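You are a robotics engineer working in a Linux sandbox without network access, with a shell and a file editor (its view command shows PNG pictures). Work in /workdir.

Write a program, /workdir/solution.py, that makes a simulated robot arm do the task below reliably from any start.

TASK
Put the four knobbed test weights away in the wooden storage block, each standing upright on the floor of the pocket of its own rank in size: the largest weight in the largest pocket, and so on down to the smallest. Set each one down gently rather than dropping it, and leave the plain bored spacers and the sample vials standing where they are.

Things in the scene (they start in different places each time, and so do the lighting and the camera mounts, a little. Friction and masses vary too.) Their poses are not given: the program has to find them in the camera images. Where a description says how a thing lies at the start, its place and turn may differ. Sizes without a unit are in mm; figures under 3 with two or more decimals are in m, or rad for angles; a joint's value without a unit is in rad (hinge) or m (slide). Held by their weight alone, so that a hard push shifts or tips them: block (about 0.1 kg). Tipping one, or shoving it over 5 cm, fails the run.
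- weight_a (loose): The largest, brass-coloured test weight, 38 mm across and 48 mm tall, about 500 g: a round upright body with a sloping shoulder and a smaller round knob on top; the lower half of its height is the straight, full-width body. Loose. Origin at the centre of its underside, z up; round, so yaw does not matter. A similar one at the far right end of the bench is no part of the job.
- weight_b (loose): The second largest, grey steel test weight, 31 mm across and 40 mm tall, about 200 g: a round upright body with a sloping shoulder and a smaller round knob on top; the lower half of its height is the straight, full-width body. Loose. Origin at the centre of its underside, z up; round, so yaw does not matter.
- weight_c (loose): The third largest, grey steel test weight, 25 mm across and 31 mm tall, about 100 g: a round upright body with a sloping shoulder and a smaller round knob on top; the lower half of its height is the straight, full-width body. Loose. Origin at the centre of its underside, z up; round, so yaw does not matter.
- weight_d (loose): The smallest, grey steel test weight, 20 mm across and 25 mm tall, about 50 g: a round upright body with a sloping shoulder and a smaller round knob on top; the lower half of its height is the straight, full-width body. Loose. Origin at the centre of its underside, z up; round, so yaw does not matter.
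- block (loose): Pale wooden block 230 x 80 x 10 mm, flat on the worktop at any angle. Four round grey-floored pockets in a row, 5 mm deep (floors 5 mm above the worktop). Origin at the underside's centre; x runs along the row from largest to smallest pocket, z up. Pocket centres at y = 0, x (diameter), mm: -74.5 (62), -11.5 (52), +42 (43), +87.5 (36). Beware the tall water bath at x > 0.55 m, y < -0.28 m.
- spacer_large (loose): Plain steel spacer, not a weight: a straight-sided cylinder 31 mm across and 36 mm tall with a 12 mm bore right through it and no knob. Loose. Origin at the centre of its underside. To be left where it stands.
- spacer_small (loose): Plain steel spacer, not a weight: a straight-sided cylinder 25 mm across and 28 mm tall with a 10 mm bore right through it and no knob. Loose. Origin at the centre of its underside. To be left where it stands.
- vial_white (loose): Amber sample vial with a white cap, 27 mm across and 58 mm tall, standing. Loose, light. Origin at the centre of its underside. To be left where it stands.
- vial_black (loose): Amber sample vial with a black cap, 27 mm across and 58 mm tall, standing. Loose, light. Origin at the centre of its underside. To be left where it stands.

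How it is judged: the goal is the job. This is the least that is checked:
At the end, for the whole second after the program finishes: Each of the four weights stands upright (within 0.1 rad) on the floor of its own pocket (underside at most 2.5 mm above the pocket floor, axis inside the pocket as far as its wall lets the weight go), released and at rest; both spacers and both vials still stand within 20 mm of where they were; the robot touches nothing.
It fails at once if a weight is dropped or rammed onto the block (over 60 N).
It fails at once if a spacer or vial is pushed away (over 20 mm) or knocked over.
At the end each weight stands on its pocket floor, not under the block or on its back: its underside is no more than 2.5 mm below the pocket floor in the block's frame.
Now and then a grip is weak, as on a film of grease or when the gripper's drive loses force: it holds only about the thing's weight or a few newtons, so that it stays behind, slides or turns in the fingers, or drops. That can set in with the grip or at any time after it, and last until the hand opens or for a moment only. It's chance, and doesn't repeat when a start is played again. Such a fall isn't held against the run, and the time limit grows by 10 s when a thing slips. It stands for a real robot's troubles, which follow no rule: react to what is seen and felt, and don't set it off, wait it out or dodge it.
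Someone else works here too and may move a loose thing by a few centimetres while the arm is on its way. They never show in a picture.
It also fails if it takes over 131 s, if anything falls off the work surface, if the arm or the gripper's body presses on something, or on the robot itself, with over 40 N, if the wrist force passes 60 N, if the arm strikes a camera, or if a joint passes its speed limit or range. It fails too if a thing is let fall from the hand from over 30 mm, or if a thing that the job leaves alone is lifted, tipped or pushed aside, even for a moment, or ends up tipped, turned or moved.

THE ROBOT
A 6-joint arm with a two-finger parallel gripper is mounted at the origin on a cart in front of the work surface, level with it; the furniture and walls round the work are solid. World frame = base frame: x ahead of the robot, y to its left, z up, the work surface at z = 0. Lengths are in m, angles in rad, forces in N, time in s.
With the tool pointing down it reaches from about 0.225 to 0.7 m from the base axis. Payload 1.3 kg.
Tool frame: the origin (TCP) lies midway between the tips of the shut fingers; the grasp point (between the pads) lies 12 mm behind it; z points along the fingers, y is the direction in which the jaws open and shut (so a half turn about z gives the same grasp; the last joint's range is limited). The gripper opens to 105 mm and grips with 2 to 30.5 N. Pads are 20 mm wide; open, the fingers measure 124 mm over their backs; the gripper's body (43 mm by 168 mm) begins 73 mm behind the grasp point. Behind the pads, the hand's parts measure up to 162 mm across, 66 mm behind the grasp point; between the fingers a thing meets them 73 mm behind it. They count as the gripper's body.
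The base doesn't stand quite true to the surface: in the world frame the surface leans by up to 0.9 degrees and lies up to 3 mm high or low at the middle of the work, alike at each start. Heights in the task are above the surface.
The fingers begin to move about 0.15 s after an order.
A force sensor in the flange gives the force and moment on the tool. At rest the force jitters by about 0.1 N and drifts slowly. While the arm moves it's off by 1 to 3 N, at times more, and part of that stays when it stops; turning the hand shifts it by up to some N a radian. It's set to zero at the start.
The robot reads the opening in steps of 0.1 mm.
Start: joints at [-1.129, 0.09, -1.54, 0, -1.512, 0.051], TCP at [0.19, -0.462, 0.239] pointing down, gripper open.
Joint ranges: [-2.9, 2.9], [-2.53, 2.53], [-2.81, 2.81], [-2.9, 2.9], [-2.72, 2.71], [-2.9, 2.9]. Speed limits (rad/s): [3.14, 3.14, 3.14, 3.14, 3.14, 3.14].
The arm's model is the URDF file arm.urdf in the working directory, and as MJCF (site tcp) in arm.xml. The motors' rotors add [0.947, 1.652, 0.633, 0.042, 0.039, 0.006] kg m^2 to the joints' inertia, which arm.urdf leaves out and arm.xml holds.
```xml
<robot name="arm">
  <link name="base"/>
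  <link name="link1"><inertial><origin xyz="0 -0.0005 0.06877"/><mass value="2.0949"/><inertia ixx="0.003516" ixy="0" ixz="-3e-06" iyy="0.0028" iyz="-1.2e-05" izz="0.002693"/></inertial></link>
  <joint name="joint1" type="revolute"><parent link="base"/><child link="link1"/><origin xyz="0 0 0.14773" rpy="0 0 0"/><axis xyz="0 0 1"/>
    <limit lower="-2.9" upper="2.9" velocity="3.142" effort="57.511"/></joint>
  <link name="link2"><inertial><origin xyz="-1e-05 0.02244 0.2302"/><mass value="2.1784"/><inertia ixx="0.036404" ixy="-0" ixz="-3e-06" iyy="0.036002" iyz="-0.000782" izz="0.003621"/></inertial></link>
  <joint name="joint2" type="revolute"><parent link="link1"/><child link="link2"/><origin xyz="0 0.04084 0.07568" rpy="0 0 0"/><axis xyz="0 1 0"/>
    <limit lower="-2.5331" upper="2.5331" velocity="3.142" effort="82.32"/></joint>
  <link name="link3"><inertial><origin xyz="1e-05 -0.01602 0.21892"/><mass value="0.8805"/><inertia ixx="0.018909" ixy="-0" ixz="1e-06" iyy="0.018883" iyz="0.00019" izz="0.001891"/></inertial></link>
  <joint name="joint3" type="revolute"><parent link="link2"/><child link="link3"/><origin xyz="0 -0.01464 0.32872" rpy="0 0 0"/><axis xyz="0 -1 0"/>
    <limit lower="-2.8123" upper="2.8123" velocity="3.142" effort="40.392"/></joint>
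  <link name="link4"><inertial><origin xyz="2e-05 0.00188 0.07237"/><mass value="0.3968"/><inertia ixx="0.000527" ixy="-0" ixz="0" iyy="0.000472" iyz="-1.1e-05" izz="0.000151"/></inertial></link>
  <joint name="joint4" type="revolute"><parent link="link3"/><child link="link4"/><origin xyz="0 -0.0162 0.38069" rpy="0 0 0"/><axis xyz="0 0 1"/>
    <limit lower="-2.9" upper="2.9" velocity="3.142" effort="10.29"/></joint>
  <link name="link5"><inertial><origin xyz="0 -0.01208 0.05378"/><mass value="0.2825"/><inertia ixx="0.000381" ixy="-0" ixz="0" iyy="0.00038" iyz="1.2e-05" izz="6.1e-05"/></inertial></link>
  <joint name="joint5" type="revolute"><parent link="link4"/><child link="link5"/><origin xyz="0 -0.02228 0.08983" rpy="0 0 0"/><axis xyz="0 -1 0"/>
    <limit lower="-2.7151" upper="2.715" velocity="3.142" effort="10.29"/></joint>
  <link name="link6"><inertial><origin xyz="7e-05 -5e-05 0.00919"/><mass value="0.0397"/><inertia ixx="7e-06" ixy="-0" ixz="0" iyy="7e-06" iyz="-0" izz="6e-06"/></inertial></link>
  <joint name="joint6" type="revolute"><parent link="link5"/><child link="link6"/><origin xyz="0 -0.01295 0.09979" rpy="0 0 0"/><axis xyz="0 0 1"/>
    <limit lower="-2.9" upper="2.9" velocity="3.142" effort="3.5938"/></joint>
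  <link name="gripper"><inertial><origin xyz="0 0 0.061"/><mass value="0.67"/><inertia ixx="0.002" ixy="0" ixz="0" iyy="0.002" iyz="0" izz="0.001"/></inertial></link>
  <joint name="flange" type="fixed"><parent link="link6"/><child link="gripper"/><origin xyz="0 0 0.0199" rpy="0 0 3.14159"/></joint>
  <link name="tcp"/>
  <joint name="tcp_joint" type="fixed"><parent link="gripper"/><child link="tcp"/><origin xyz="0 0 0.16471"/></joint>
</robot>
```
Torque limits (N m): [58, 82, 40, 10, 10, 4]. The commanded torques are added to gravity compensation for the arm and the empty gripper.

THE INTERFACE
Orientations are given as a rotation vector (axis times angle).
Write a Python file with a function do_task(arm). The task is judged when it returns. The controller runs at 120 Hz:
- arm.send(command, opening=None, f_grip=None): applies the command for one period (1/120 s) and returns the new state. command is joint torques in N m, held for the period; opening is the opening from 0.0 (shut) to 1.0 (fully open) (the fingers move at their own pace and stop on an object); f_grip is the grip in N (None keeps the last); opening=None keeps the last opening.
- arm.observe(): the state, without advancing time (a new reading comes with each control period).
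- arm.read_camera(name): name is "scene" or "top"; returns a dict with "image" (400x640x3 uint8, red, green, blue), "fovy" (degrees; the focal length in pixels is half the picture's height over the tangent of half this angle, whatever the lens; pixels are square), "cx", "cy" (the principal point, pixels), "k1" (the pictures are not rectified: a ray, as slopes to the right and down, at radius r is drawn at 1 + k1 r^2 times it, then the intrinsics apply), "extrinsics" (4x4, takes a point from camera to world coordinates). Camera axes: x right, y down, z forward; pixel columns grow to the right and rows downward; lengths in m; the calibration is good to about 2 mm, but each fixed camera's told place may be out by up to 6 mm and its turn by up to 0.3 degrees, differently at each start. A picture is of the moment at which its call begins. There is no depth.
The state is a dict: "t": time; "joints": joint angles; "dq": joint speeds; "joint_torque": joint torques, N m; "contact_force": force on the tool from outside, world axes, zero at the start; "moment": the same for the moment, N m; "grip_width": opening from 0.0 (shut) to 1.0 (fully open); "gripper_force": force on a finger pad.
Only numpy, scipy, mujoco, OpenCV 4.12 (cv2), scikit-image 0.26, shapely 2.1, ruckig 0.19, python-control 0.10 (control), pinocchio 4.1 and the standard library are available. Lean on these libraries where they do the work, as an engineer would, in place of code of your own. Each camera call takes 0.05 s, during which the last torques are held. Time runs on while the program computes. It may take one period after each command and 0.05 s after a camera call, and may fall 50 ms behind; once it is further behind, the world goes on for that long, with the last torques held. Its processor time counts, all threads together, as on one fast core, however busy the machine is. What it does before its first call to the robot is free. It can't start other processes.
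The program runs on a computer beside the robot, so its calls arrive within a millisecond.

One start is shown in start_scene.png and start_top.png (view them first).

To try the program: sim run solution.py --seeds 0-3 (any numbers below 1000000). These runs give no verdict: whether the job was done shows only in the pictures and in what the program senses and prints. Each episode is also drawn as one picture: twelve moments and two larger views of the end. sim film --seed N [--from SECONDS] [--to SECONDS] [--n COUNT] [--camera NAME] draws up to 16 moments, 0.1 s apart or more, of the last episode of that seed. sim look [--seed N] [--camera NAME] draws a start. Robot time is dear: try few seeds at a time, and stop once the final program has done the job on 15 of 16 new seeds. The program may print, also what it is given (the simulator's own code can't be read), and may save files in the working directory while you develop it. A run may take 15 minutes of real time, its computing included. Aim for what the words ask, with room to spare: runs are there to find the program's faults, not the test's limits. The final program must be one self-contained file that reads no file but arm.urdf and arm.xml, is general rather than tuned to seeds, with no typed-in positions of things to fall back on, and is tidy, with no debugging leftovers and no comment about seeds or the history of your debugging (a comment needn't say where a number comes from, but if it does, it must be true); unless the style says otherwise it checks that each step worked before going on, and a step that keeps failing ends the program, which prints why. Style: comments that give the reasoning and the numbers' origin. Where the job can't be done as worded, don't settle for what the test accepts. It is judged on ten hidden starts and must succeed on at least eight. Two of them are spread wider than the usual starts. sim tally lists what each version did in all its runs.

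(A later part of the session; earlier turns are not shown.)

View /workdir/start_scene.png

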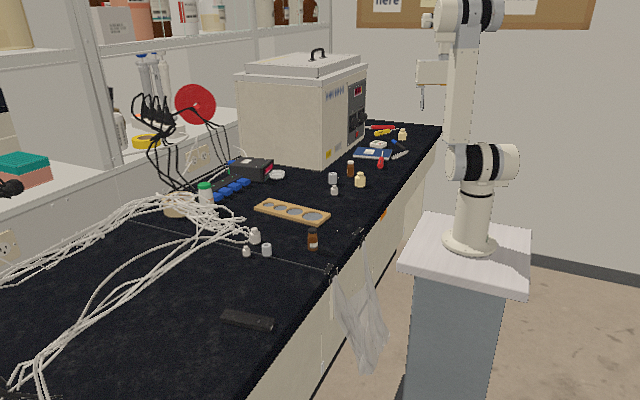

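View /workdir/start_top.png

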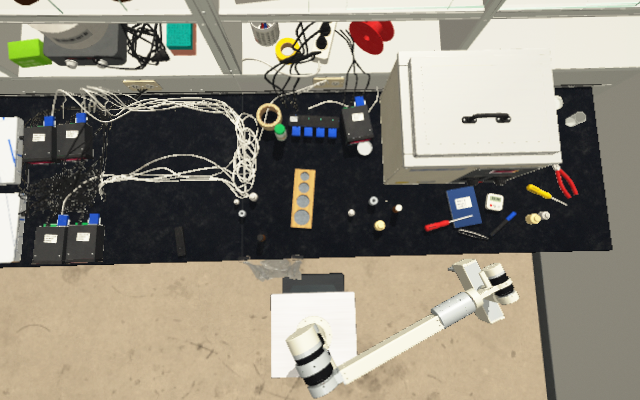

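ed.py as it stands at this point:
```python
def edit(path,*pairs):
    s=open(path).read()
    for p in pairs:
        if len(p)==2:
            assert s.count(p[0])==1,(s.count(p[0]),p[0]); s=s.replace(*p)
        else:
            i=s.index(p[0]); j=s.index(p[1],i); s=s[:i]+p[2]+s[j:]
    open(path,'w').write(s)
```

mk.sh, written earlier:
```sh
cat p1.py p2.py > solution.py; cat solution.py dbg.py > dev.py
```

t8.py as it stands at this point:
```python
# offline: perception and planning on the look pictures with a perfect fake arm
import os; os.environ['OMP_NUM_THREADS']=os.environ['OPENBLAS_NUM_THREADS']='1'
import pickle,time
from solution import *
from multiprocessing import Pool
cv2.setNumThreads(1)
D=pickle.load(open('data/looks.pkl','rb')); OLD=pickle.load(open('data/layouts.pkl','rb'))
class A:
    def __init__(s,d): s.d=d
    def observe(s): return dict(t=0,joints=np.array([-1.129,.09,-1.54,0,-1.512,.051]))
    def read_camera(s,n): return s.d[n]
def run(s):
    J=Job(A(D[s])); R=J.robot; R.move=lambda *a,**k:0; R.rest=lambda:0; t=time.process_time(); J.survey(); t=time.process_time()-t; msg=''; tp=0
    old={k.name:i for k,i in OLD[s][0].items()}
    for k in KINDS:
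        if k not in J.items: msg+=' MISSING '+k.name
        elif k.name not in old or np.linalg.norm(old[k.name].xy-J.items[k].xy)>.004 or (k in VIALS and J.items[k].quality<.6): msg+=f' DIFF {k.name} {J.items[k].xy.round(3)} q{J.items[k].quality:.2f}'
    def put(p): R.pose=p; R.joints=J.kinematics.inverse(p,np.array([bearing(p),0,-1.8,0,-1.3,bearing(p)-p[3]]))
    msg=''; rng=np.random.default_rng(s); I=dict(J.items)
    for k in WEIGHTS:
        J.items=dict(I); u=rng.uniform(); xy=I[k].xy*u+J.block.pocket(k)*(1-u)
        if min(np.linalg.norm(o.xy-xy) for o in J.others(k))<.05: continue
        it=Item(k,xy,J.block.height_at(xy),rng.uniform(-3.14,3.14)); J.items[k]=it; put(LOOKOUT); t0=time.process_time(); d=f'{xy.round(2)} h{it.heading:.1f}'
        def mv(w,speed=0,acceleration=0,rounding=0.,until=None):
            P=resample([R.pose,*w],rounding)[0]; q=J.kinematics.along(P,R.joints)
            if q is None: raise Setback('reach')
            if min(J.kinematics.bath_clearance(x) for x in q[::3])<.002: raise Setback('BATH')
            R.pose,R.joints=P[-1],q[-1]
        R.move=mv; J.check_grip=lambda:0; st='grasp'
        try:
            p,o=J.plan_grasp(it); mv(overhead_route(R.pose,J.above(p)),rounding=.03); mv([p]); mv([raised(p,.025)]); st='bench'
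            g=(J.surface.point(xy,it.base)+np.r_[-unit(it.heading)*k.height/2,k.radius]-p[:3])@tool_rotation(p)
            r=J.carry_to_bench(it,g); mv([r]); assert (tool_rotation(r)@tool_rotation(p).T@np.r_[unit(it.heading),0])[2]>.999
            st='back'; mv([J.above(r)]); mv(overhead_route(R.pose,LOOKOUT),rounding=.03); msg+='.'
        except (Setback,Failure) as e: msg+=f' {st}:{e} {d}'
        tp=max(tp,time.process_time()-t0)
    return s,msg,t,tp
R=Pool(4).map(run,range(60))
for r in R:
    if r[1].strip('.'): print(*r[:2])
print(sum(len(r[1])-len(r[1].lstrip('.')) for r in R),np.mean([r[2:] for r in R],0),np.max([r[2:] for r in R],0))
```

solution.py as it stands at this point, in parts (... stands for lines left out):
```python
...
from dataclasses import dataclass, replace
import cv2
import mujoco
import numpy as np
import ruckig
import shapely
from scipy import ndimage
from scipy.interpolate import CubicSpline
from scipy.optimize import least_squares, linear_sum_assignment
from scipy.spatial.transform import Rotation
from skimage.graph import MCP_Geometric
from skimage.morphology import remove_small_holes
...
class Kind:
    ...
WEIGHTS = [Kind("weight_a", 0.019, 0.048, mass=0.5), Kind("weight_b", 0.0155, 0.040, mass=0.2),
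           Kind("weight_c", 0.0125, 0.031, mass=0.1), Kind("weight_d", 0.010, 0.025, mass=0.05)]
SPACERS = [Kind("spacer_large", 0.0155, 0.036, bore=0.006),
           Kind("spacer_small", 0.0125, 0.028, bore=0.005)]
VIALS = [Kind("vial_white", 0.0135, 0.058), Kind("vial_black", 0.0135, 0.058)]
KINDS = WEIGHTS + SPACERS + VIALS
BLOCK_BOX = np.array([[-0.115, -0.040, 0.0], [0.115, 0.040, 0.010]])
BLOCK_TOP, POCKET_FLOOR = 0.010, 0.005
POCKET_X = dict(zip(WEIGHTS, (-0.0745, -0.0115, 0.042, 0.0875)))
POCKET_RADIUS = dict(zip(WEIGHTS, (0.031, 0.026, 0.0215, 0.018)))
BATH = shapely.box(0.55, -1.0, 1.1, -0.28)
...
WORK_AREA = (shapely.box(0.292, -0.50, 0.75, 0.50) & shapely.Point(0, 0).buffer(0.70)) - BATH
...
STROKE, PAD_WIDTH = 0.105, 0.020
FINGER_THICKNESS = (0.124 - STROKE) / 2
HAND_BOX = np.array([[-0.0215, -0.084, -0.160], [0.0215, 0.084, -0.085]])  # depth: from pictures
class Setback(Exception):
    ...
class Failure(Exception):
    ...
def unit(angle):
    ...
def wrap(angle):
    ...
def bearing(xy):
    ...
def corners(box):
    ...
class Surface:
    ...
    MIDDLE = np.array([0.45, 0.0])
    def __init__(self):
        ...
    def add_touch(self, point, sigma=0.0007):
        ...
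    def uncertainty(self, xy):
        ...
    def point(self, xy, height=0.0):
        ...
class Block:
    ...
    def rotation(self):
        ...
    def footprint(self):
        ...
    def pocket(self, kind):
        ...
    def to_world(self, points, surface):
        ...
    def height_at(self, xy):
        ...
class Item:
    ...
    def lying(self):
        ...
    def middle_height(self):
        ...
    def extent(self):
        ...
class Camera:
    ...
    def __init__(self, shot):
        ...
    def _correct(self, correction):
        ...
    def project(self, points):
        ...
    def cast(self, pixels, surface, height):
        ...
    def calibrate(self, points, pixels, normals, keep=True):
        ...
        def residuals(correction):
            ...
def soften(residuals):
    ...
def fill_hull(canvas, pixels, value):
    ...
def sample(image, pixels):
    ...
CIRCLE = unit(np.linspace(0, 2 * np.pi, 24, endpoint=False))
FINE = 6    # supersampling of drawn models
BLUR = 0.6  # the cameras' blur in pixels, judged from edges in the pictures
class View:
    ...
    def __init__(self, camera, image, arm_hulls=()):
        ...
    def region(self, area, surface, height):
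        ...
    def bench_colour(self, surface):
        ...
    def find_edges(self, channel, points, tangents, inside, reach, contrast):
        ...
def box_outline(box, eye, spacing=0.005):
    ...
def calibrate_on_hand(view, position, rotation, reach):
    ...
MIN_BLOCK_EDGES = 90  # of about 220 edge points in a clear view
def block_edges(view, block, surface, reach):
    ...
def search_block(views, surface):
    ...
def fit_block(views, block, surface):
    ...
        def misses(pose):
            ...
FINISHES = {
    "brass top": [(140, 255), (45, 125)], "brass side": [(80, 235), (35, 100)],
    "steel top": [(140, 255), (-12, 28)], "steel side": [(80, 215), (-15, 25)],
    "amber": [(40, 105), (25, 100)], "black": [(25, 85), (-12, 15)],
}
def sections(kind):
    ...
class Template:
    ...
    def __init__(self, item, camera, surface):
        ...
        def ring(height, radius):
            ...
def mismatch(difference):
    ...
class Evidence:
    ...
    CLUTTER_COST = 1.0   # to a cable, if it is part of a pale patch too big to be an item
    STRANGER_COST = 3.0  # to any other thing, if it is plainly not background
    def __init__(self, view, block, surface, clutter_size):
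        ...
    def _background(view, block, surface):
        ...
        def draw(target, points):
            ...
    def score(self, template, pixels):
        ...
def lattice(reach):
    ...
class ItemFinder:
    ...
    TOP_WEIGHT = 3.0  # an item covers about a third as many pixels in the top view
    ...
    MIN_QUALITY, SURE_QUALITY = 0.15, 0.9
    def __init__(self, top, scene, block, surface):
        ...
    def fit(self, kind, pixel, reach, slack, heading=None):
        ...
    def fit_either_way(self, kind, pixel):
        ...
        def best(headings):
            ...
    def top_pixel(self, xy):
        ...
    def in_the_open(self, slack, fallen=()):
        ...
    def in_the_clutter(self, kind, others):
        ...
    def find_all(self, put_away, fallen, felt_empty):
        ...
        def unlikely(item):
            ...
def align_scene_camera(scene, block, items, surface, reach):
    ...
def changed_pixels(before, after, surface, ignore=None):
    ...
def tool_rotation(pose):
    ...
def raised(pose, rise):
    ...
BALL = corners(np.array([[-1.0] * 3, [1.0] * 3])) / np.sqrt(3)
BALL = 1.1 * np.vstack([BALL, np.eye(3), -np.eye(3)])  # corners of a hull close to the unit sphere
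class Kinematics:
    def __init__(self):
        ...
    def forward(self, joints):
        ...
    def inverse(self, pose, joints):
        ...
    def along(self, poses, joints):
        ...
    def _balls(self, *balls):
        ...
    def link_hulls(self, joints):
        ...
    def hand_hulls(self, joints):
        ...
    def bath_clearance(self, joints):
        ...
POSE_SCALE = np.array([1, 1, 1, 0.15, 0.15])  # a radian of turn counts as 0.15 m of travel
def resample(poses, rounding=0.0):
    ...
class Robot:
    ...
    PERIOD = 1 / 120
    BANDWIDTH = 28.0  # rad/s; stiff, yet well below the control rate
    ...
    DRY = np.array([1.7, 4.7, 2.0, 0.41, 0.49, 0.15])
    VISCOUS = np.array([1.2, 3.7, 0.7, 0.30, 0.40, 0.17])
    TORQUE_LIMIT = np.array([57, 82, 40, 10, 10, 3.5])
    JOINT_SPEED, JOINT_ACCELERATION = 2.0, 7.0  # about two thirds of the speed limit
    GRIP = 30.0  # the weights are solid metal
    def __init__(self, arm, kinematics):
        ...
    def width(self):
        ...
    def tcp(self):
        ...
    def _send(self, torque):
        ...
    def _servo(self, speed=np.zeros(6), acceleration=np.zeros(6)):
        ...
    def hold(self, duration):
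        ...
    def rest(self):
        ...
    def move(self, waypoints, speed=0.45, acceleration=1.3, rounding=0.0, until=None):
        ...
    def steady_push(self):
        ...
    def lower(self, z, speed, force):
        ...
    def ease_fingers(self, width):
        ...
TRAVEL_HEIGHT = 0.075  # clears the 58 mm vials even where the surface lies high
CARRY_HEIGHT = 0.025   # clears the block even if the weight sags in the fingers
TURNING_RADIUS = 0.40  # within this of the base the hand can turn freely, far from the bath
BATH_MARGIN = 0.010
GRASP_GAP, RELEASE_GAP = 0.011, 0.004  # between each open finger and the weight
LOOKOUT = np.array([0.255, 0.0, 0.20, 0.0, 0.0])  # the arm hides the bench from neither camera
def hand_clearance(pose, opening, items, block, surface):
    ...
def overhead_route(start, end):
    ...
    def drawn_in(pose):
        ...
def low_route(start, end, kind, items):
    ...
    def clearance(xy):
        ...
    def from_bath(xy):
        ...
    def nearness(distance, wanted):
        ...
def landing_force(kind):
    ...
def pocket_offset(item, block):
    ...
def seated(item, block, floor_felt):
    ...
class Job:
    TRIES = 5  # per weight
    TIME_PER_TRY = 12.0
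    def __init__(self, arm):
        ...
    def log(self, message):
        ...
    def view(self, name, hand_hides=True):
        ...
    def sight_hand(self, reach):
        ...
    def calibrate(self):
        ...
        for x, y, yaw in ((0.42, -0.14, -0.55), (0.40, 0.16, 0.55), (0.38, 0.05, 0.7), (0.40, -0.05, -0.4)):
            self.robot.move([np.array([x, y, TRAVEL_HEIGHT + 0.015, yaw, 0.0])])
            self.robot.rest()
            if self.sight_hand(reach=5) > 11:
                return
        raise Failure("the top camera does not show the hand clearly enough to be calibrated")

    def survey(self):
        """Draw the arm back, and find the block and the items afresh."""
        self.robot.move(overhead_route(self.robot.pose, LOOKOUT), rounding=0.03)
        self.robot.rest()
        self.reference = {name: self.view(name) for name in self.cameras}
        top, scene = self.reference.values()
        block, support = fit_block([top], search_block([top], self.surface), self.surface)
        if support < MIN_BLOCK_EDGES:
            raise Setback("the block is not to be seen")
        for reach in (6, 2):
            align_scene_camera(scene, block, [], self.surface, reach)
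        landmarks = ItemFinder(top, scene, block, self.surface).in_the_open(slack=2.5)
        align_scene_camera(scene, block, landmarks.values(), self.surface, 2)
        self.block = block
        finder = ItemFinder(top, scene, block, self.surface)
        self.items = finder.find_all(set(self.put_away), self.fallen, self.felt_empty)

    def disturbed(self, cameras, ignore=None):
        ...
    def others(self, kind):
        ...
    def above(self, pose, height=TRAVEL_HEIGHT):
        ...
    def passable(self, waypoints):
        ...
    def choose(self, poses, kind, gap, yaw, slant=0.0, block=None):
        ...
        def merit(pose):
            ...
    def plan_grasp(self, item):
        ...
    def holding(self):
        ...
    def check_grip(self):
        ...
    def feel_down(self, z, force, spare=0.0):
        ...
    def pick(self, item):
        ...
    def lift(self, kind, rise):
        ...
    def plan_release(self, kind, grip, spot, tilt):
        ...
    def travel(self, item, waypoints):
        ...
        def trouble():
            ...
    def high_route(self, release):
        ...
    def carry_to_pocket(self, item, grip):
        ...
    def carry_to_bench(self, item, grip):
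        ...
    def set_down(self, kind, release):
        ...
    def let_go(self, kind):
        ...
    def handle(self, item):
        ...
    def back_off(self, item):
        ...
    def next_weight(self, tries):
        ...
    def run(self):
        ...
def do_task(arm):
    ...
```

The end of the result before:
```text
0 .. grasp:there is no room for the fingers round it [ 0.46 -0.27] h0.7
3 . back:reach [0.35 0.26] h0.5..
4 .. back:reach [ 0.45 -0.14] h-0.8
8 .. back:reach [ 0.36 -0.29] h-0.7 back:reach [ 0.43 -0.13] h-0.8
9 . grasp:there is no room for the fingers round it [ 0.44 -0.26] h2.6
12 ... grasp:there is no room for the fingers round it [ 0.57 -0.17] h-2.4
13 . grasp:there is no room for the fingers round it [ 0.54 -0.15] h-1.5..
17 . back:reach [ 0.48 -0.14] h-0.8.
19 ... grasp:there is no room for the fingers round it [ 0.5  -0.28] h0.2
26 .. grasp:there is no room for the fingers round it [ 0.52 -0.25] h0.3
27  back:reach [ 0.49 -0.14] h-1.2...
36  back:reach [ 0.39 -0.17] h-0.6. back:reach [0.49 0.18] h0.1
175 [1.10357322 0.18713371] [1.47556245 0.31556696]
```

```bash
cd /workdir; python3 - <<'E'
from ed import edit
edit('p2.py',
('''    def survey(self):
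        """Draw the arm back, and find the block and the items afresh."""
        self.robot.move(overhead_route(self.robot.pose, LOOKOUT), rounding=0.03)
        self.robot.rest()
''','''    def draw_back(self):
        route = overhead_route(self.robot.pose, LOOKOUT)
        if abs(self.robot.pose[4]) > 0.3 and not self.passable(route):
            # A hand that points outwards cannot come near the base until it is straightened.
            straight = raised(np.r_[self.robot.pose[:4], 0.0], 0.02)
            route = [straight, *overhead_route(straight, LOOKOUT)]
        self.robot.move(route, rounding=0.03)
        self.robot.rest()

    def survey(self):
        """Draw the arm back, and find the block and the items afresh."""
        self.draw_back()
'''))
edit('t8.py',("mv(overhead_route(R.pose,LOOKOUT),rounding=.03)","J.draw_back()"))
E
sh mk.sh; python3 t8.py | grep -v grasp; python3 t5.py | grep -E "DIFF w|DIFF s|MISS|NO|tight|bath"; awk 'length>120{print FILENAME": "FNR": "length}' solution.py; wc solution.py; sed -n '/^class Job/,$p' solution.py
```

```text
190 [0.958505   0.17916736] [1.39441379 0.33147729]
28  DIFF weight_d [0.599 0.317] q0.52
71  DIFF vial_black [0.472 0.307] q0.62 tight weight_a
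79  DIFF vial_black [ 0.421 -0.232] q1.28 weight_b tilt 0.09999999999999998 room 0.030 bath weight_d
solution.py: 1092: 121
 1343  7816 67859 solution.py
class Job:
    TRIES = 5  # per weight
    TIME_PER_TRY = 12.0

    def __init__(self, arm):
        self.arm, self.kinematics, self.surface = arm, Kinematics(), Surface()
        self.robot = Robot(arm, self.kinematics)
        self.cameras = {name: Camera(arm.read_camera(name)) for name in ("top", "scene")}
        self.block, self.items = None, {}
        self.reference = {}   # the views that the block and the items were found in
        self.put_away = {}    # weight -> whether it was felt to land on its pocket's floor
        self.fallen = set()   # weights whose handling once went wrong: they may lie on their side
        self.felt_empty = []  # places where the fingers closed on nothing
        self.held_width = 0.0
        self.deadline = 131.0

    def log(self, message):
        print(f"{self.robot.state['t']:5.1f} s  {message}")

    # Looking

    def view(self, name, hand_hides=True):
        joints = self.arm.observe()["joints"]
        hulls = self.kinematics.link_hulls(joints)
        if hand_hides:
            body, fingers = self.kinematics.hand_hulls(joints)
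            load = fingers - [0, 0, 0.02 if self.robot.payload else 0.0]
            hulls += [body, np.vstack([fingers, load])]
        return View(self.cameras[name], self.arm.read_camera(name)["image"], hulls)

    def sight_hand(self, reach):
        return calibrate_on_hand(self.view("top", hand_hides=False), *self.robot.tcp, reach)

    def calibrate(self):
        """The top camera may be told 13 mm wrong at the bench, more than the pockets' play."""
        # The hand is held aslant to the pixel grid, one end sticking out from under the wrist.
        # Each sighting gives at most 8 points on that end, so at least two are taken.
        for x, y, yaw in ((0.42, -0.14, -0.55), (0.40, 0.16, 0.55), (0.38, 0.05, 0.7), (0.40, -0.05, -0.4)):
            self.robot.move([np.array([x, y, TRAVEL_HEIGHT + 0.015, yaw, 0.0])])
            self.robot.rest()
            if self.sight_hand(reach=5) > 11:
                return
        raise Failure("the top camera does not show the hand clearly enough to be calibrated")

    def draw_back(self):
        route = overhead_route(self.robot.pose, LOOKOUT)
        if abs(self.robot.pose[4]) > 0.3 and not self.passable(route):
            # A hand that points outwards cannot come near the base until it is straightened.
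            straight = raised(np.r_[self.robot.pose[:4], 0.0], 0.02)
            route = [straight, *overhead_route(straight, LOOKOUT)]
        self.robot.move(route, rounding=0.03)
        self.robot.rest()

    def survey(self):
        """Draw the arm back, and find the block and the items afresh."""
        self.draw_back()
        self.reference = {name: self.view(name) for name in self.cameras}
        top, scene = self.reference.values()
        block, support = fit_block([top], search_block([top], self.surface), self.surface)
        if support < MIN_BLOCK_EDGES:
            raise Setback("the block is not to be seen")
        for reach in (6, 2):
            align_scene_camera(scene, block, [], self.surface, reach)
        landmarks = ItemFinder(top, scene, block, self.surface).in_the_open(slack=2.5)
        align_scene_camera(scene, block, landmarks.values(), self.surface, 2)
        self.block = block
        finder = ItemFinder(top, scene, block, self.surface)
        self.items = finder.find_all(set(self.put_away), self.fallen, self.felt_empty)

    def disturbed(self, cameras, ignore=None):
        """Whether anything has moved since the survey; the smallest weight covers 20 px or more."""
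        return any(changed_pixels(self.reference[name], self.view(name), self.surface, ignore) >= 18
                   for name in cameras)

    # Choosing poses

    def others(self, kind):
        return [item for item in self.items.values() if item.kind != kind]

    def above(self, pose, height=TRAVEL_HEIGHT):
        return np.r_[self.surface.point(pose[:2], height), pose[3:]]

    def passable(self, waypoints):
        """Whether the arm can follow the waypoints from where it is, keeping off the bath."""
        path = self.kinematics.along(resample([self.robot.pose, *waypoints])[0][::-3][::-1], self.robot.joints)
        return path is not None and all(self.kinematics.bath_clearance(q) > BATH_MARGIN / 2 for q in path)

    def choose(self, poses, kind, gap, yaw, slant=0.0, block=None):
        """The roomiest pose that the arm can reach, preferring those near `yaw` and a tilt of size `slant`."""
        def merit(pose):
            room = hand_clearance(pose, 2 * (kind.radius + gap), self.others(kind), block, self.surface)
            awkwardness = 0.002 * abs(pose[3] - yaw) + 0.05 * abs(abs(pose[4]) - slant)
            return min(room, 0.018) - awkwardness if room > 0.002 else -np.inf

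        merits = np.array([merit(pose) for pose in poses])
        for index in np.argsort(-merits)[:np.isfinite(merits).sum()]:
            pose = poses[index]
            joints = self.kinematics.inverse(pose, self.robot.joints)
            if (joints is not None and self.kinematics.bath_clearance(joints) > BATH_MARGIN
                    and self.passable([*overhead_route(self.robot.pose, self.above(pose)), pose])):
                return pose
        return None

    def plan_grasp(self, item):
        """The pose in which to take a weight, and the fingers' opening on the way there."""
        kind = item.kind
        poses = []
        if item.lying:
            # Taken aslant from over its knob, it stands upright after a quarter turn of the hand.
            # The fingertips' corners must stay 2 mm off the bench before and after that turn.
            for slant in np.radians([45, 32, 58, 20]):
                height = max(PAD_WIDTH / 2 * np.sin(slant) + 0.002, kind.radius - 0.006)
                from_foot = max(PAD_WIDTH / 2 * np.cos(slant) + 0.002, 0.3 * kind.height)
                xy = item.xy - unit(item.heading) * (kind.height / 2 - from_foot)
                for angles in ((wrap(item.heading), -slant), (wrap(item.heading + np.pi), slant)):
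                    poses.append(np.r_[self.surface.point(xy, item.base + height), angles])
        else:
            # The pads span the centre of mass, and the tips will stay above the pocket's rim.
            # Near the bath a tilt may be needed to hold the wrist back.
            position = self.surface.point(item.xy, item.base + 0.3 * kind.height)
            near_bath = BATH.distance(shapely.Point(item.xy)) < 0.13
            for tilt in np.linspace(-0.3, 0.3, 7) if near_bath else [0.0]:
                poses += [np.r_[position, bearing(item.xy) + turn, tilt] for turn in np.radians(np.arange(-90, 91, 7.5))]
        for gap in (GRASP_GAP, RELEASE_GAP):
            pose = self.choose(poses, kind, gap, 0.0, np.pi / 4 if item.lying else 0.0, self.block)
            if pose is not None:
                return pose, 2 * (kind.radius + gap)
        raise Setback("there is no room for the fingers round it")

    # Handling

    def holding(self):
        """A weight that slides down or falls lets the fingers close further."""
        return self.robot.width > self.held_width - 0.0015

    def check_grip(self):
        if not self.holding():
            self.deadline += 10.0
            raise Setback(f"it slipped (the fingers are {1000 * self.robot.width:.1f} mm apart)")

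    def feel_down(self, z, force, spare=0.0):
        """Go down briskly to a little above where contact is due, at z, and creep until it is felt."""
        doubt = 0.003 + 2.5 * self.surface.uncertainty(self.robot.pose[:2])
        if self.robot.pose[2] > z + doubt + spare and self.robot.lower(z + doubt + spare, 0.07, force + 3.0):
            raise Setback("something is in the way")
        if not self.robot.lower(z - doubt - 0.008, 0.012, force):
            raise Setback("no surface was felt")

    def pick(self, item):
        """Take hold of a weight.  Returns where the middle of its underside is in the tool frame."""
        robot, kind, camera = self.robot, item.kind, self.cameras["top"]
        pose, robot.opening = self.plan_grasp(item)
        robot.move(overhead_route(robot.pose, self.above(pose)), rounding=0.03)
        robot.rest()
        # The hand is sighted once more right over the weight, where the camera's error matters.
        pixel = camera.project(self.surface.point(item.xy, item.middle_height))
        self.sight_hand(reach=2)
        shift = camera.cast(pixel, self.surface, item.middle_height) - item.xy
        pose[:2] += shift
        robot.move([self.above(pose)])
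        if self.disturbed(self.cameras):
            raise Setback("something has been moved")

        # The surface's height is found with the open fingertips, on the bench or on the block.
        rotation = tool_rotation(pose)
        half = np.array([PAD_WIDTH / 2, robot.opening / 2 + FINGER_THICKNESS, 0])
        across = np.outer([-1, 1], np.linspace(robot.opening / 2, half[1], 3))
        tips = np.stack(np.meshgrid(np.linspace(-half[0], half[0], 5), across, 0), axis=-1).reshape(-1, 3) @ rotation.T
        level = max(self.block.height_at(pose[:2] + tip[:2]) for tip in tips)
        ground = self.surface.point(pose[:2])[2]
        due = ground + level - tips[:, 2].min()
        underside = self.surface.point(item.xy + shift, item.base)
        if item.lying:
            underside += np.r_[-unit(item.heading) * kind.height / 2, kind.radius]
        self.feel_down(due, 2.5)
        contact, surprise = robot.tcp[0][2], 0.0
        # Near the block's steps it is not certain which level was touched, so nothing is learnt there.
        if self.block.footprint.distance(shapely.Point(pose[:2])) > half[1] + 0.005:
            surprise = contact - due
            self.surface.add_touch(np.r_[pose[:2], ground + surprise])
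        pose[2] = max(pose[2], contact - surprise + 0.002)
        robot.move([raised(pose, surprise)], 0.05, 0.5)

        self.put_away.pop(kind, None)
        self.fallen.add(kind)
        # The fingers are sent only a little past the weight's width.  If it slides out they
        # then stop, rather than wedge it down and the hand up on its sloping shoulder.
        robot.ease_fingers(2 * kind.radius - 0.005)
        robot.hold(0.4)
        self.held_width = robot.width
        # The pads give by about 1.3 mm, and the weights' diameters differ by 5 mm or more.
        if abs(robot.width + 0.0013 - 2 * kind.radius) > 0.0025:
            self.felt_empty.append(item.xy)
            raise Setback(f"the fingers closed to {1000 * robot.width:.1f} mm, which is not its width")
        if robot.state["gripper_force"] < robot.GRIP / 2:
            raise Setback(f"the grip is only {robot.state['gripper_force']:.1f} N")
        return (underside - pose[:3]) @ rotation

    def lift(self, kind, rise):
        self.robot.payload = kind.mass
        self.robot.move([raised(self.robot.pose, rise)], 0.08, 0.4, until=lambda: not self.holding())
        self.robot.rest()
        self.check_grip()

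    def plan_release(self, kind, grip, spot, tilt):
        """The pose in which the held weight stands on `spot`, or None."""
        poses = []
        for yaw in bearing(spot) + np.radians(np.arange(-150, 151, 10)):
            pose = np.r_[spot, yaw, tilt]
            pose[:3] -= tool_rotation(pose) @ grip
            poses.append(pose)
        return self.choose(poses, kind, RELEASE_GAP, self.robot.pose[3])

    def travel(self, item, waypoints):
        """Move with a weight in hand, minding the grip and the bench.  Returns False if a thing has moved."""
        robot, next_look = self.robot, self.robot.state["t"] + 0.6

        def trouble():
            nonlocal next_look
            if not self.holding():
                return True
            if robot.state["t"] < next_look:
                return False
            next_look = robot.state["t"] + 0.5
            return self.disturbed(["scene"], item)

        stopped = robot.move(waypoints, 0.15, 0.4, rounding=0.008, until=trouble)
        robot.rest()
        self.check_grip()
        return not stopped and not self.disturbed(self.cameras, item)

    def high_route(self, release):
        """Waypoints over the top of everything to above a release pose."""
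        start, end = (self.above(pose, TRAVEL_HEIGHT + 0.015) for pose in (self.robot.pose, release))
        return [start, end] if self.passable([start, end]) else [start, *overhead_route(start, end)]

    def carry_to_pocket(self, item, grip):
        """Bring the held weight over its pocket.  Returns the pose in which it will stand there."""
        kind, robot = item.kind, self.robot
        for attempt in range(self.TRIES):
            spot = self.surface.point(self.block.pocket(kind), POCKET_FLOOR)
            release = self.plan_release(kind, grip, spot, robot.pose[4])
            if release is None:
                raise Setback("there is no room for the hand at its pocket")
            # A test weight is kept low.  But once things have moved, their surveyed
            # places cannot be trusted, and the only safe way is over the top.
            route = low_route(robot.pose, raised(release, CARRY_HEIGHT - POCKET_FLOOR), kind, self.others(kind))
            if attempt or len(self.items) < len(KINDS) or route is None or not self.passable(route):
                route = self.high_route(release)
            if self.travel(item, route):
                return release
            self.log("something has been moved; looking for the block again")
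            self.reference = {name: self.view(name) for name in self.cameras}
            views = list(self.reference.values())
            block, support = fit_block(views, search_block(views, self.surface), self.surface)
            if support < MIN_BLOCK_EDGES:
                raise Setback("the block is not to be seen")
            self.block = block
        raise Setback("things keep moving")

    def carry_to_bench(self, item, grip):
        """Bring the held weight, upright, over the nearest free patch of bench."""
        robot, kind = self.robot, item.kind
        tilt = robot.pose[4] - (np.copysign(np.pi / 2, robot.pose[4]) if item.lying else 0.0)
        taken = [self.block.footprint, *(shapely.Point(o.xy).buffer(o.extent) for o in self.others(kind))]
        free = WORK_AREA.buffer(-0.06) - shapely.union_all(taken).buffer(0.045)
        for step in sorted(0.08 * lattice(2.5), key=np.linalg.norm):
            xy = robot.pose[:2] + step
            if free.contains(shapely.Point(xy)):
                release = self.plan_release(kind, grip, self.surface.point(xy), tilt)
                if release is not None:
                    robot.move(self.high_route(release), 0.15, 0.4, 0.008, lambda: not self.holding())
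                    self.check_grip()
                    return release
        raise Failure(f"there is nowhere to put {kind.name} down")

    def set_down(self, kind, release):
        """Lower the weight until it rests and let go.  Returns how much higher than planned it landed."""
        # The creep starts early by as much as the weight can have sagged unnoticed in the pads.
        self.feel_down(release[2], landing_force(kind), spare=0.25 * kind.height)
        self.check_grip()
        surprise = self.robot.tcp[0][2] - release[2]
        # Stop pressing first, lest a fingertip on the block drag it along as it opens.
        self.robot.move([raised(release, surprise + 0.0002)], 0.012)
        self.let_go(kind)
        return surprise

    def let_go(self, kind):
        """Open the fingers a little, and rise clear of everything."""
        robot = self.robot
        robot.payload = 0.0
        if robot.opening < 2 * kind.radius:
            robot.ease_fingers(min(STROKE, max(2 * kind.radius, robot.width) + 2 * RELEASE_GAP))
            robot.hold(0.3)
            if abs(robot.width - robot.opening) > 0.003:
                raise Failure("the fingers do not open")
        if robot.pose[2] < self.above(robot.pose)[2]:
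            robot.move([self.above(robot.pose)], 0.2, 0.8)

    def handle(self, item):
        """Put a weight in its pocket, or stand it on the bench if it lies on its side."""
        kind, troubled = item.kind, item.kind in self.fallen
        grip = self.pick(item)
        self.lift(kind, CARRY_HEIGHT - item.base)
        if item.lying:
            self.set_down(kind, self.carry_to_bench(item, grip))
            self.log(f"{kind.name}: stood up again")
        else:
            surprise = self.set_down(kind, self.carry_to_pocket(item, grip))
            self.put_away[kind] = abs(surprise) < (BLOCK_TOP - POCKET_FLOOR) / 2
            if self.put_away[kind] and not troubled:
                self.fallen.discard(kind)
            self.log(f"{kind.name}: set down in its pocket")

    def back_off(self, item):
        """After a setback, free the hand; a weight that is still in it is first lowered until it rests."""
        robot, kind = self.robot, item.kind
        robot.hold(0.2)
        if robot.payload and robot.width > robot.opening + 0.001:
            self.held_width = robot.width
            if any(np.linalg.norm(other.xy - robot.pose[:2]) < other.extent + kind.radius + 0.015
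                   for other in self.others(kind)) and robot.pose[2] > self.above(robot.pose)[2]:
                self.carry_to_bench(item, np.zeros(3))
            robot.lower(self.above(robot.pose, 0.0)[2], 0.015, landing_force(kind))
        self.let_go(kind)

    def next_weight(self, tries):
        """The weight to deal with now, or None once all four are seen seated."""
        todo = [kind for kind in WEIGHTS if kind not in self.items
                or not seated(self.items[kind], self.block, self.put_away.get(kind, False))]
        ready = [kind for kind in todo if kind in self.items and all(
            np.linalg.norm(other.xy - self.block.pocket(kind)) > other.extent + kind.radius + 0.005
            for other in self.others(kind))]
        if todo and not ready:
            raise Setback(f"{todo[0].name} is not to be seen, or its pocket is not free")
        return self.items[min(ready, key=lambda kind: (kind not in self.fallen) + tries[kind] // 2)] if todo else None

    def run(self):
        self.calibrate()
        tries, bad_looks = dict.fromkeys(WEIGHTS, 0), 0
        while True:
            try:
                self.survey()
                item = self.next_weight(tries)
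            except Setback as setback:
                bad_looks += 1
                if bad_looks == self.TRIES:
                    raise Failure(setback) from None
                self.fallen |= set(WEIGHTS) - set(self.items)
                continue
            if item is None:
                offsets = ", ".join(f"{1000 * pocket_offset(self.items[kind], self.block):.1f}" for kind in WEIGHTS)
                self.log(f"done: the weights are seen {offsets} mm from their pockets' centres")
                return
            if tries[item.kind] == self.TRIES:
                raise Failure(f"{item.kind.name} is not in its pocket after {self.TRIES} tries")
            if self.robot.state["t"] + self.TIME_PER_TRY > self.deadline:
                raise Failure(f"there is no time left for {item.kind.name}")
            tries[item.kind] += 1
            try:
                self.handle(item)
            except Setback as setback:
                self.log(f"{item.kind.name}: {setback}")
                self.back_off(item)


def do_task(arm):
    cv2.setNumThreads(1)  # all threads' processor time is charged
    job = Job(arm)
    try:
        job.run()
    except (Failure, Setback) as reason:
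        job.log(f"giving up: {reason}")
    job.robot.rest()
```

```bash
cd /workdir; python3 - <<'E'
from ed import edit
edit('p2.py',
("        self.held_width = 0.0\n        self.deadline = 131.0\n","""        self.alarm = 0        # changed pixels behind the last alarm since a survey
        self.alarm_level = 18  # the smallest weight covers about 20 px from above, and more from the side
        self.held_width = 0.0
        self.deadline = 131.0  # the task's time limit; it grows by 10 s with a slip
"""),
("    TIME_PER_TRY = 12.0\n","    TIME_PER_TRY = 12.0  # about what it takes to put one weight away\n"),
("        self.block = block\n        finder =","    # Choosing poses",'''        finder = ItemFinder(top, scene, block, self.surface)
        items = finder.find_all(set(self.put_away), self.fallen, self.felt_empty)
        if self.alarm:
            shifts = [block.pocket(kind) - self.block.pocket(kind) for kind in WEIGHTS]
            shifts += [items[kind].xy - self.items[kind].xy for kind in items if kind in self.items]
            if np.abs(shifts).max() < 0.008:  # nothing has moved: it was a trick of the light
                self.alarm_level += self.alarm
        self.block, self.items, self.alarm = block, items, 0

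    def disturbed(self, cameras, ignore=None):
        """Whether anything seems to have moved since the reference views were taken."""
        change = max(changed_pixels(self.reference[name], self.view(name), self.surface, ignore) for name in cameras)
        if change >= self.alarm_level:
            self.alarm = change
        return change >= self.alarm_level

'''),
("""            for tilt in np.linspace(-0.3, 0.3, 7) if near_bath else [0.0]:
                poses += [np.r_[position, bearing(item.xy) + turn, tilt] for turn in np.radians(np.arange(-90, 91, 7.5))]
""","""            yaws = bearing(item.xy) + np.radians(np.arange(-90, 91, 7.5))
            for tilt in np.linspace(-0.3, 0.3, 7) if near_bath else [0.0]:
                poses += [np.r_[position, yaw, tilt] for yaw in yaws]
"""),
("    def pick(self","        self.put_away.pop",'''    def touch_down(self, pose):
        """Feel for the surface under a pose with the open fingertips.

        Returns the TCP's z at the touch, and how much higher than thought the surface lies.
        """
        robot = self.robot
        reach = robot.opening / 2 + FINGER_THICKNESS
        across = np.outer([-1, 1], np.linspace(robot.opening / 2, reach, 3))
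        tips = np.stack(np.meshgrid(np.linspace(-0.5, 0.5, 5) * PAD_WIDTH, across, 0), axis=-1)
        tips = tips.reshape(-1, 3) @ tool_rotation(pose).T
        ground = self.surface.point(pose[:2])[2]
        due = ground + max(self.block.height_at(pose[:2] + tip[:2]) for tip in tips) - tips[:, 2].min()
        self.feel_down(due, 2.5)
        contact = robot.tcp[0][2]
        # Near the block's steps it is not certain which level was touched, so nothing is learnt there.
        if self.block.footprint.distance(shapely.Point(pose[:2])) < reach + 0.005:
            return contact, 0.0
        self.surface.add_touch(np.r_[pose[:2], ground + contact - due])
        return contact, contact - due

    def pick(self, item):
        """Take hold of a weight.  Returns where the middle of its underside is in the tool frame."""
        robot, kind, camera = self.robot, item.kind, self.cameras["top"]
        pose, robot.opening = self.plan_grasp(item)
        robot.move(overhead_route(robot.pose, self.above(pose)), rounding=0.03)
        robot.rest()
        # The hand is sighted once more right over the weight, where the camera's error matters.
        pixel = camera.project(self.surface.point(item.xy, item.middle_height))
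        self.sight_hand(reach=2)
        shift = camera.cast(pixel, self.surface, item.middle_height) - item.xy
        pose[:2] += shift
        robot.move([self.above(pose)])
        if self.disturbed(self.cameras):
            raise Setback("something has been moved")

        underside = self.surface.point(item.xy + shift, item.base)
        if item.lying:
            underside += np.r_[-unit(item.heading) * kind.height / 2, kind.radius]
        contact, surprise = self.touch_down(pose)
        pose[2] = max(pose[2], contact - surprise + 0.002)
        robot.move([raised(pose, surprise)], 0.05, 0.5)

'''),
("        if todo and not ready:\n","        if not todo:\n            return None\n        if not ready:\n"),
("        return self.items[min(ready, key=lambda kind: (kind not in self.fallen) + tries[kind] // 2)] if todo else None\n",
"""        # Largest first, as its pocket has the most play.  But a dropped weight may be
        # in the way and goes ahead, and one that keeps failing waits for the others.
        return self.items[min(ready, key=lambda kind: (kind not in self.fallen) + tries[kind] // 2)]
"""),
)
E
sh mk.sh; awk 'length>120{print FNR}' solution.py; cat dev.py har2.py > devh.py;  sim run devh.py --seeds 9 > o.txt; grep -v -E "hand [0-9]|touch" o.txt | sed -E 's/ sl\(.*blk/ blk/' | cut -c1-200
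```

```text
seed 9: stopped at 10.57 s: the program stopped with an error, or used up its computing time (10.57 s, 0.66 s of it while the program computed)
  peaks (forces smoothed over 0.04 s; joint_speed as a share of its limit): {'wrist_N': 5.37, 'joint_speed': 0.41}; upsets: ['weight_a was moved 22 mm at 0.8 s']
  printed:
    Traceback (most recent call last):
      File "/workdir/devh.py", line 1393, in do_task
        try: _do(_A(arm))
             ~~~^^^^^^^^^
      File "/workdir/devh.py", line 1361, in do_task
        job.run()
        ~~~~~~~^^
      File "/workdir/devh.py", line 1351, in run
        self.handle(item)
        ~~~~~~~~~~~^^^^^^
      File "/workdir/devh.py", line 1399, in _h
        def _h(J,item): _st.update(J=J,k=item.kind); return _h0(J,item)
                                                            ~~~^^^^^^^^
      File "/workdir/devh.py", line 1289, in handle
        grip = self.pick(item)
      File "/workdir/devh.py", line 1183, in pick
        return (underside - pose[:3]) @ rotation
                                        ^^^^^^^^
    NameError: name 'rotation' is not defined. Did you mean: 'Rotation'?
      4.3 s  survey wa(368,-276 q2.1) wb(415,264 q2.6) wc(458,359 q2.6) wd(413,-378 q2.6) blk [584.  19.] 2.94
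    data/r977796708.pkl
seed 9 drawn, picture: /workdir/pics/film_26_9.png
1 run
```

```bash
cd /workdir; sed -i 's/return (underside - pose\[:3\]) @ rotation/return (underside - pose[:3]) @ tool_rotation(pose)/' p2.py; sh mk.sh; cat > lint.py <<'E'
import dis,builtins,solution,re
src=open('solution.py').read()
def walk(c):
    for i in dis.get_instructions(c):
        if i.opname=='LOAD_GLOBAL' and not hasattr(solution,i.argval) and not hasattr(builtins,i.argval): print('UNDEFINED',c.co_name,i.argval)
    for k in c.co_consts:
        if hasattr(k,'co_code'): walk(k)
walk(compile(src,'s','exec'))
for n in set(re.findall(r'def (\w+)',src))|{n for n in vars(solution) if n[0]!='_'}:
    if len(re.findall(r'\b%s\b'%n,src))<2: print('unused',n)
E
python3 lint.py; cat dev.py har2.py > devh.py;  sim run devh.py --seeds 9 > o.txt; grep -v -E "hand [0-9]|touch" o.txt | sed -E 's/ sl\(.*blk/ blk/' | cut -c1-200
```

```text
unused do_task
seed 9: ran (110.42 s, 6.92 s of it while the program computed)
  peaks (forces smoothed over 0.04 s; joint_speed as a share of its limit): {'wrist_N': 10.33, 'joint_speed': 0.64}; upsets: ['weight_a was moved 22 mm at 0.8 s']
  printed:
      4.3 s  survey wa(368,-276 q2.1) wb(415,264 q2.6) wc(458,359 q2.6) wd(413,-378 q2.6) blk [584.  19.] 2.94
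     13.5 s  STAGED DROP
     14.1 s  weight_a: it slipped (the fingers are 33.7 mm apart)
     16.9 s  survey wa(577,-6 q1.5) wb(415,264 q2.6) wc(458,359 q2.6) wd(413,-377 q2.8) blk [584.  20.] 2.94
     28.1 s  weight_a: set down in its pocket
     29.7 s  survey wa(658,5 q1.5) wb(415,264 q2.6) wc(458,359 q2.6) wd(413,-377 q2.8) blk [584.  20.] 2.94
     42.9 s  weight_b: set down in its pocket
     44.3 s  survey wa(658,5 q1.5) wb(595,18 q0.9) wc(458,358 q2.6) wd(413,-377 q2.8) blk [584.  20.] 2.94
     53.4 s  STAGED DROP
     53.9 s  weight_c: it slipped (the fingers are 20.0 mm apart)
     56.5 s  survey wa(658,5 q1.5) wb(595,18 q0.9) wc(496,64 q1.8) wd(413,-377 q2.8) blk [584.  20.] 2.94
     67.4 s  weight_c: set down in its pocket
     68.7 s  survey wa(657,5 q1.5) wb(595,18 q0.9) wc(543,28 q0.9) wd(413,-377 q2.8) blk [584.  20.] 2.94
     78.5 s  STAGED DROP
     79.0 s  weight_d: it slipped (the fingers are 15.1 mm apart)
     81.6 s  survey wa(658,5 q1.5) wb(595,18 q0.9) wc(543,28 q0.9) wd(445,28 q2.3 LYING 3.23) blk [584.  20.] 2.94
     88.1 s    HIGH route
     94.5 s  weight_d: stood up again
     95.9 s  survey wa(658,5 q1.5) wb(595,18 q0.9) wc(543,28 q0.9) wd(405,28 q2.6) blk [584.  20.] 2.94
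    106.7 s  weight_d: set down in its pocket
    108.0 s  survey wa(658,5 q1.5) wb(595,18 q0.9) wc(543,28 q0.9) wd(498,37 q0.9) blk [584.  20.] 2.94
    108.0 s  done: the weights are seen 0.8, 0.1, 0.4, 0.5 mm from their pockets' centres
    data/r18439675.pkl
seed 9 drawn, picture: /workdir/pics/film_27_9.png
1 run
```

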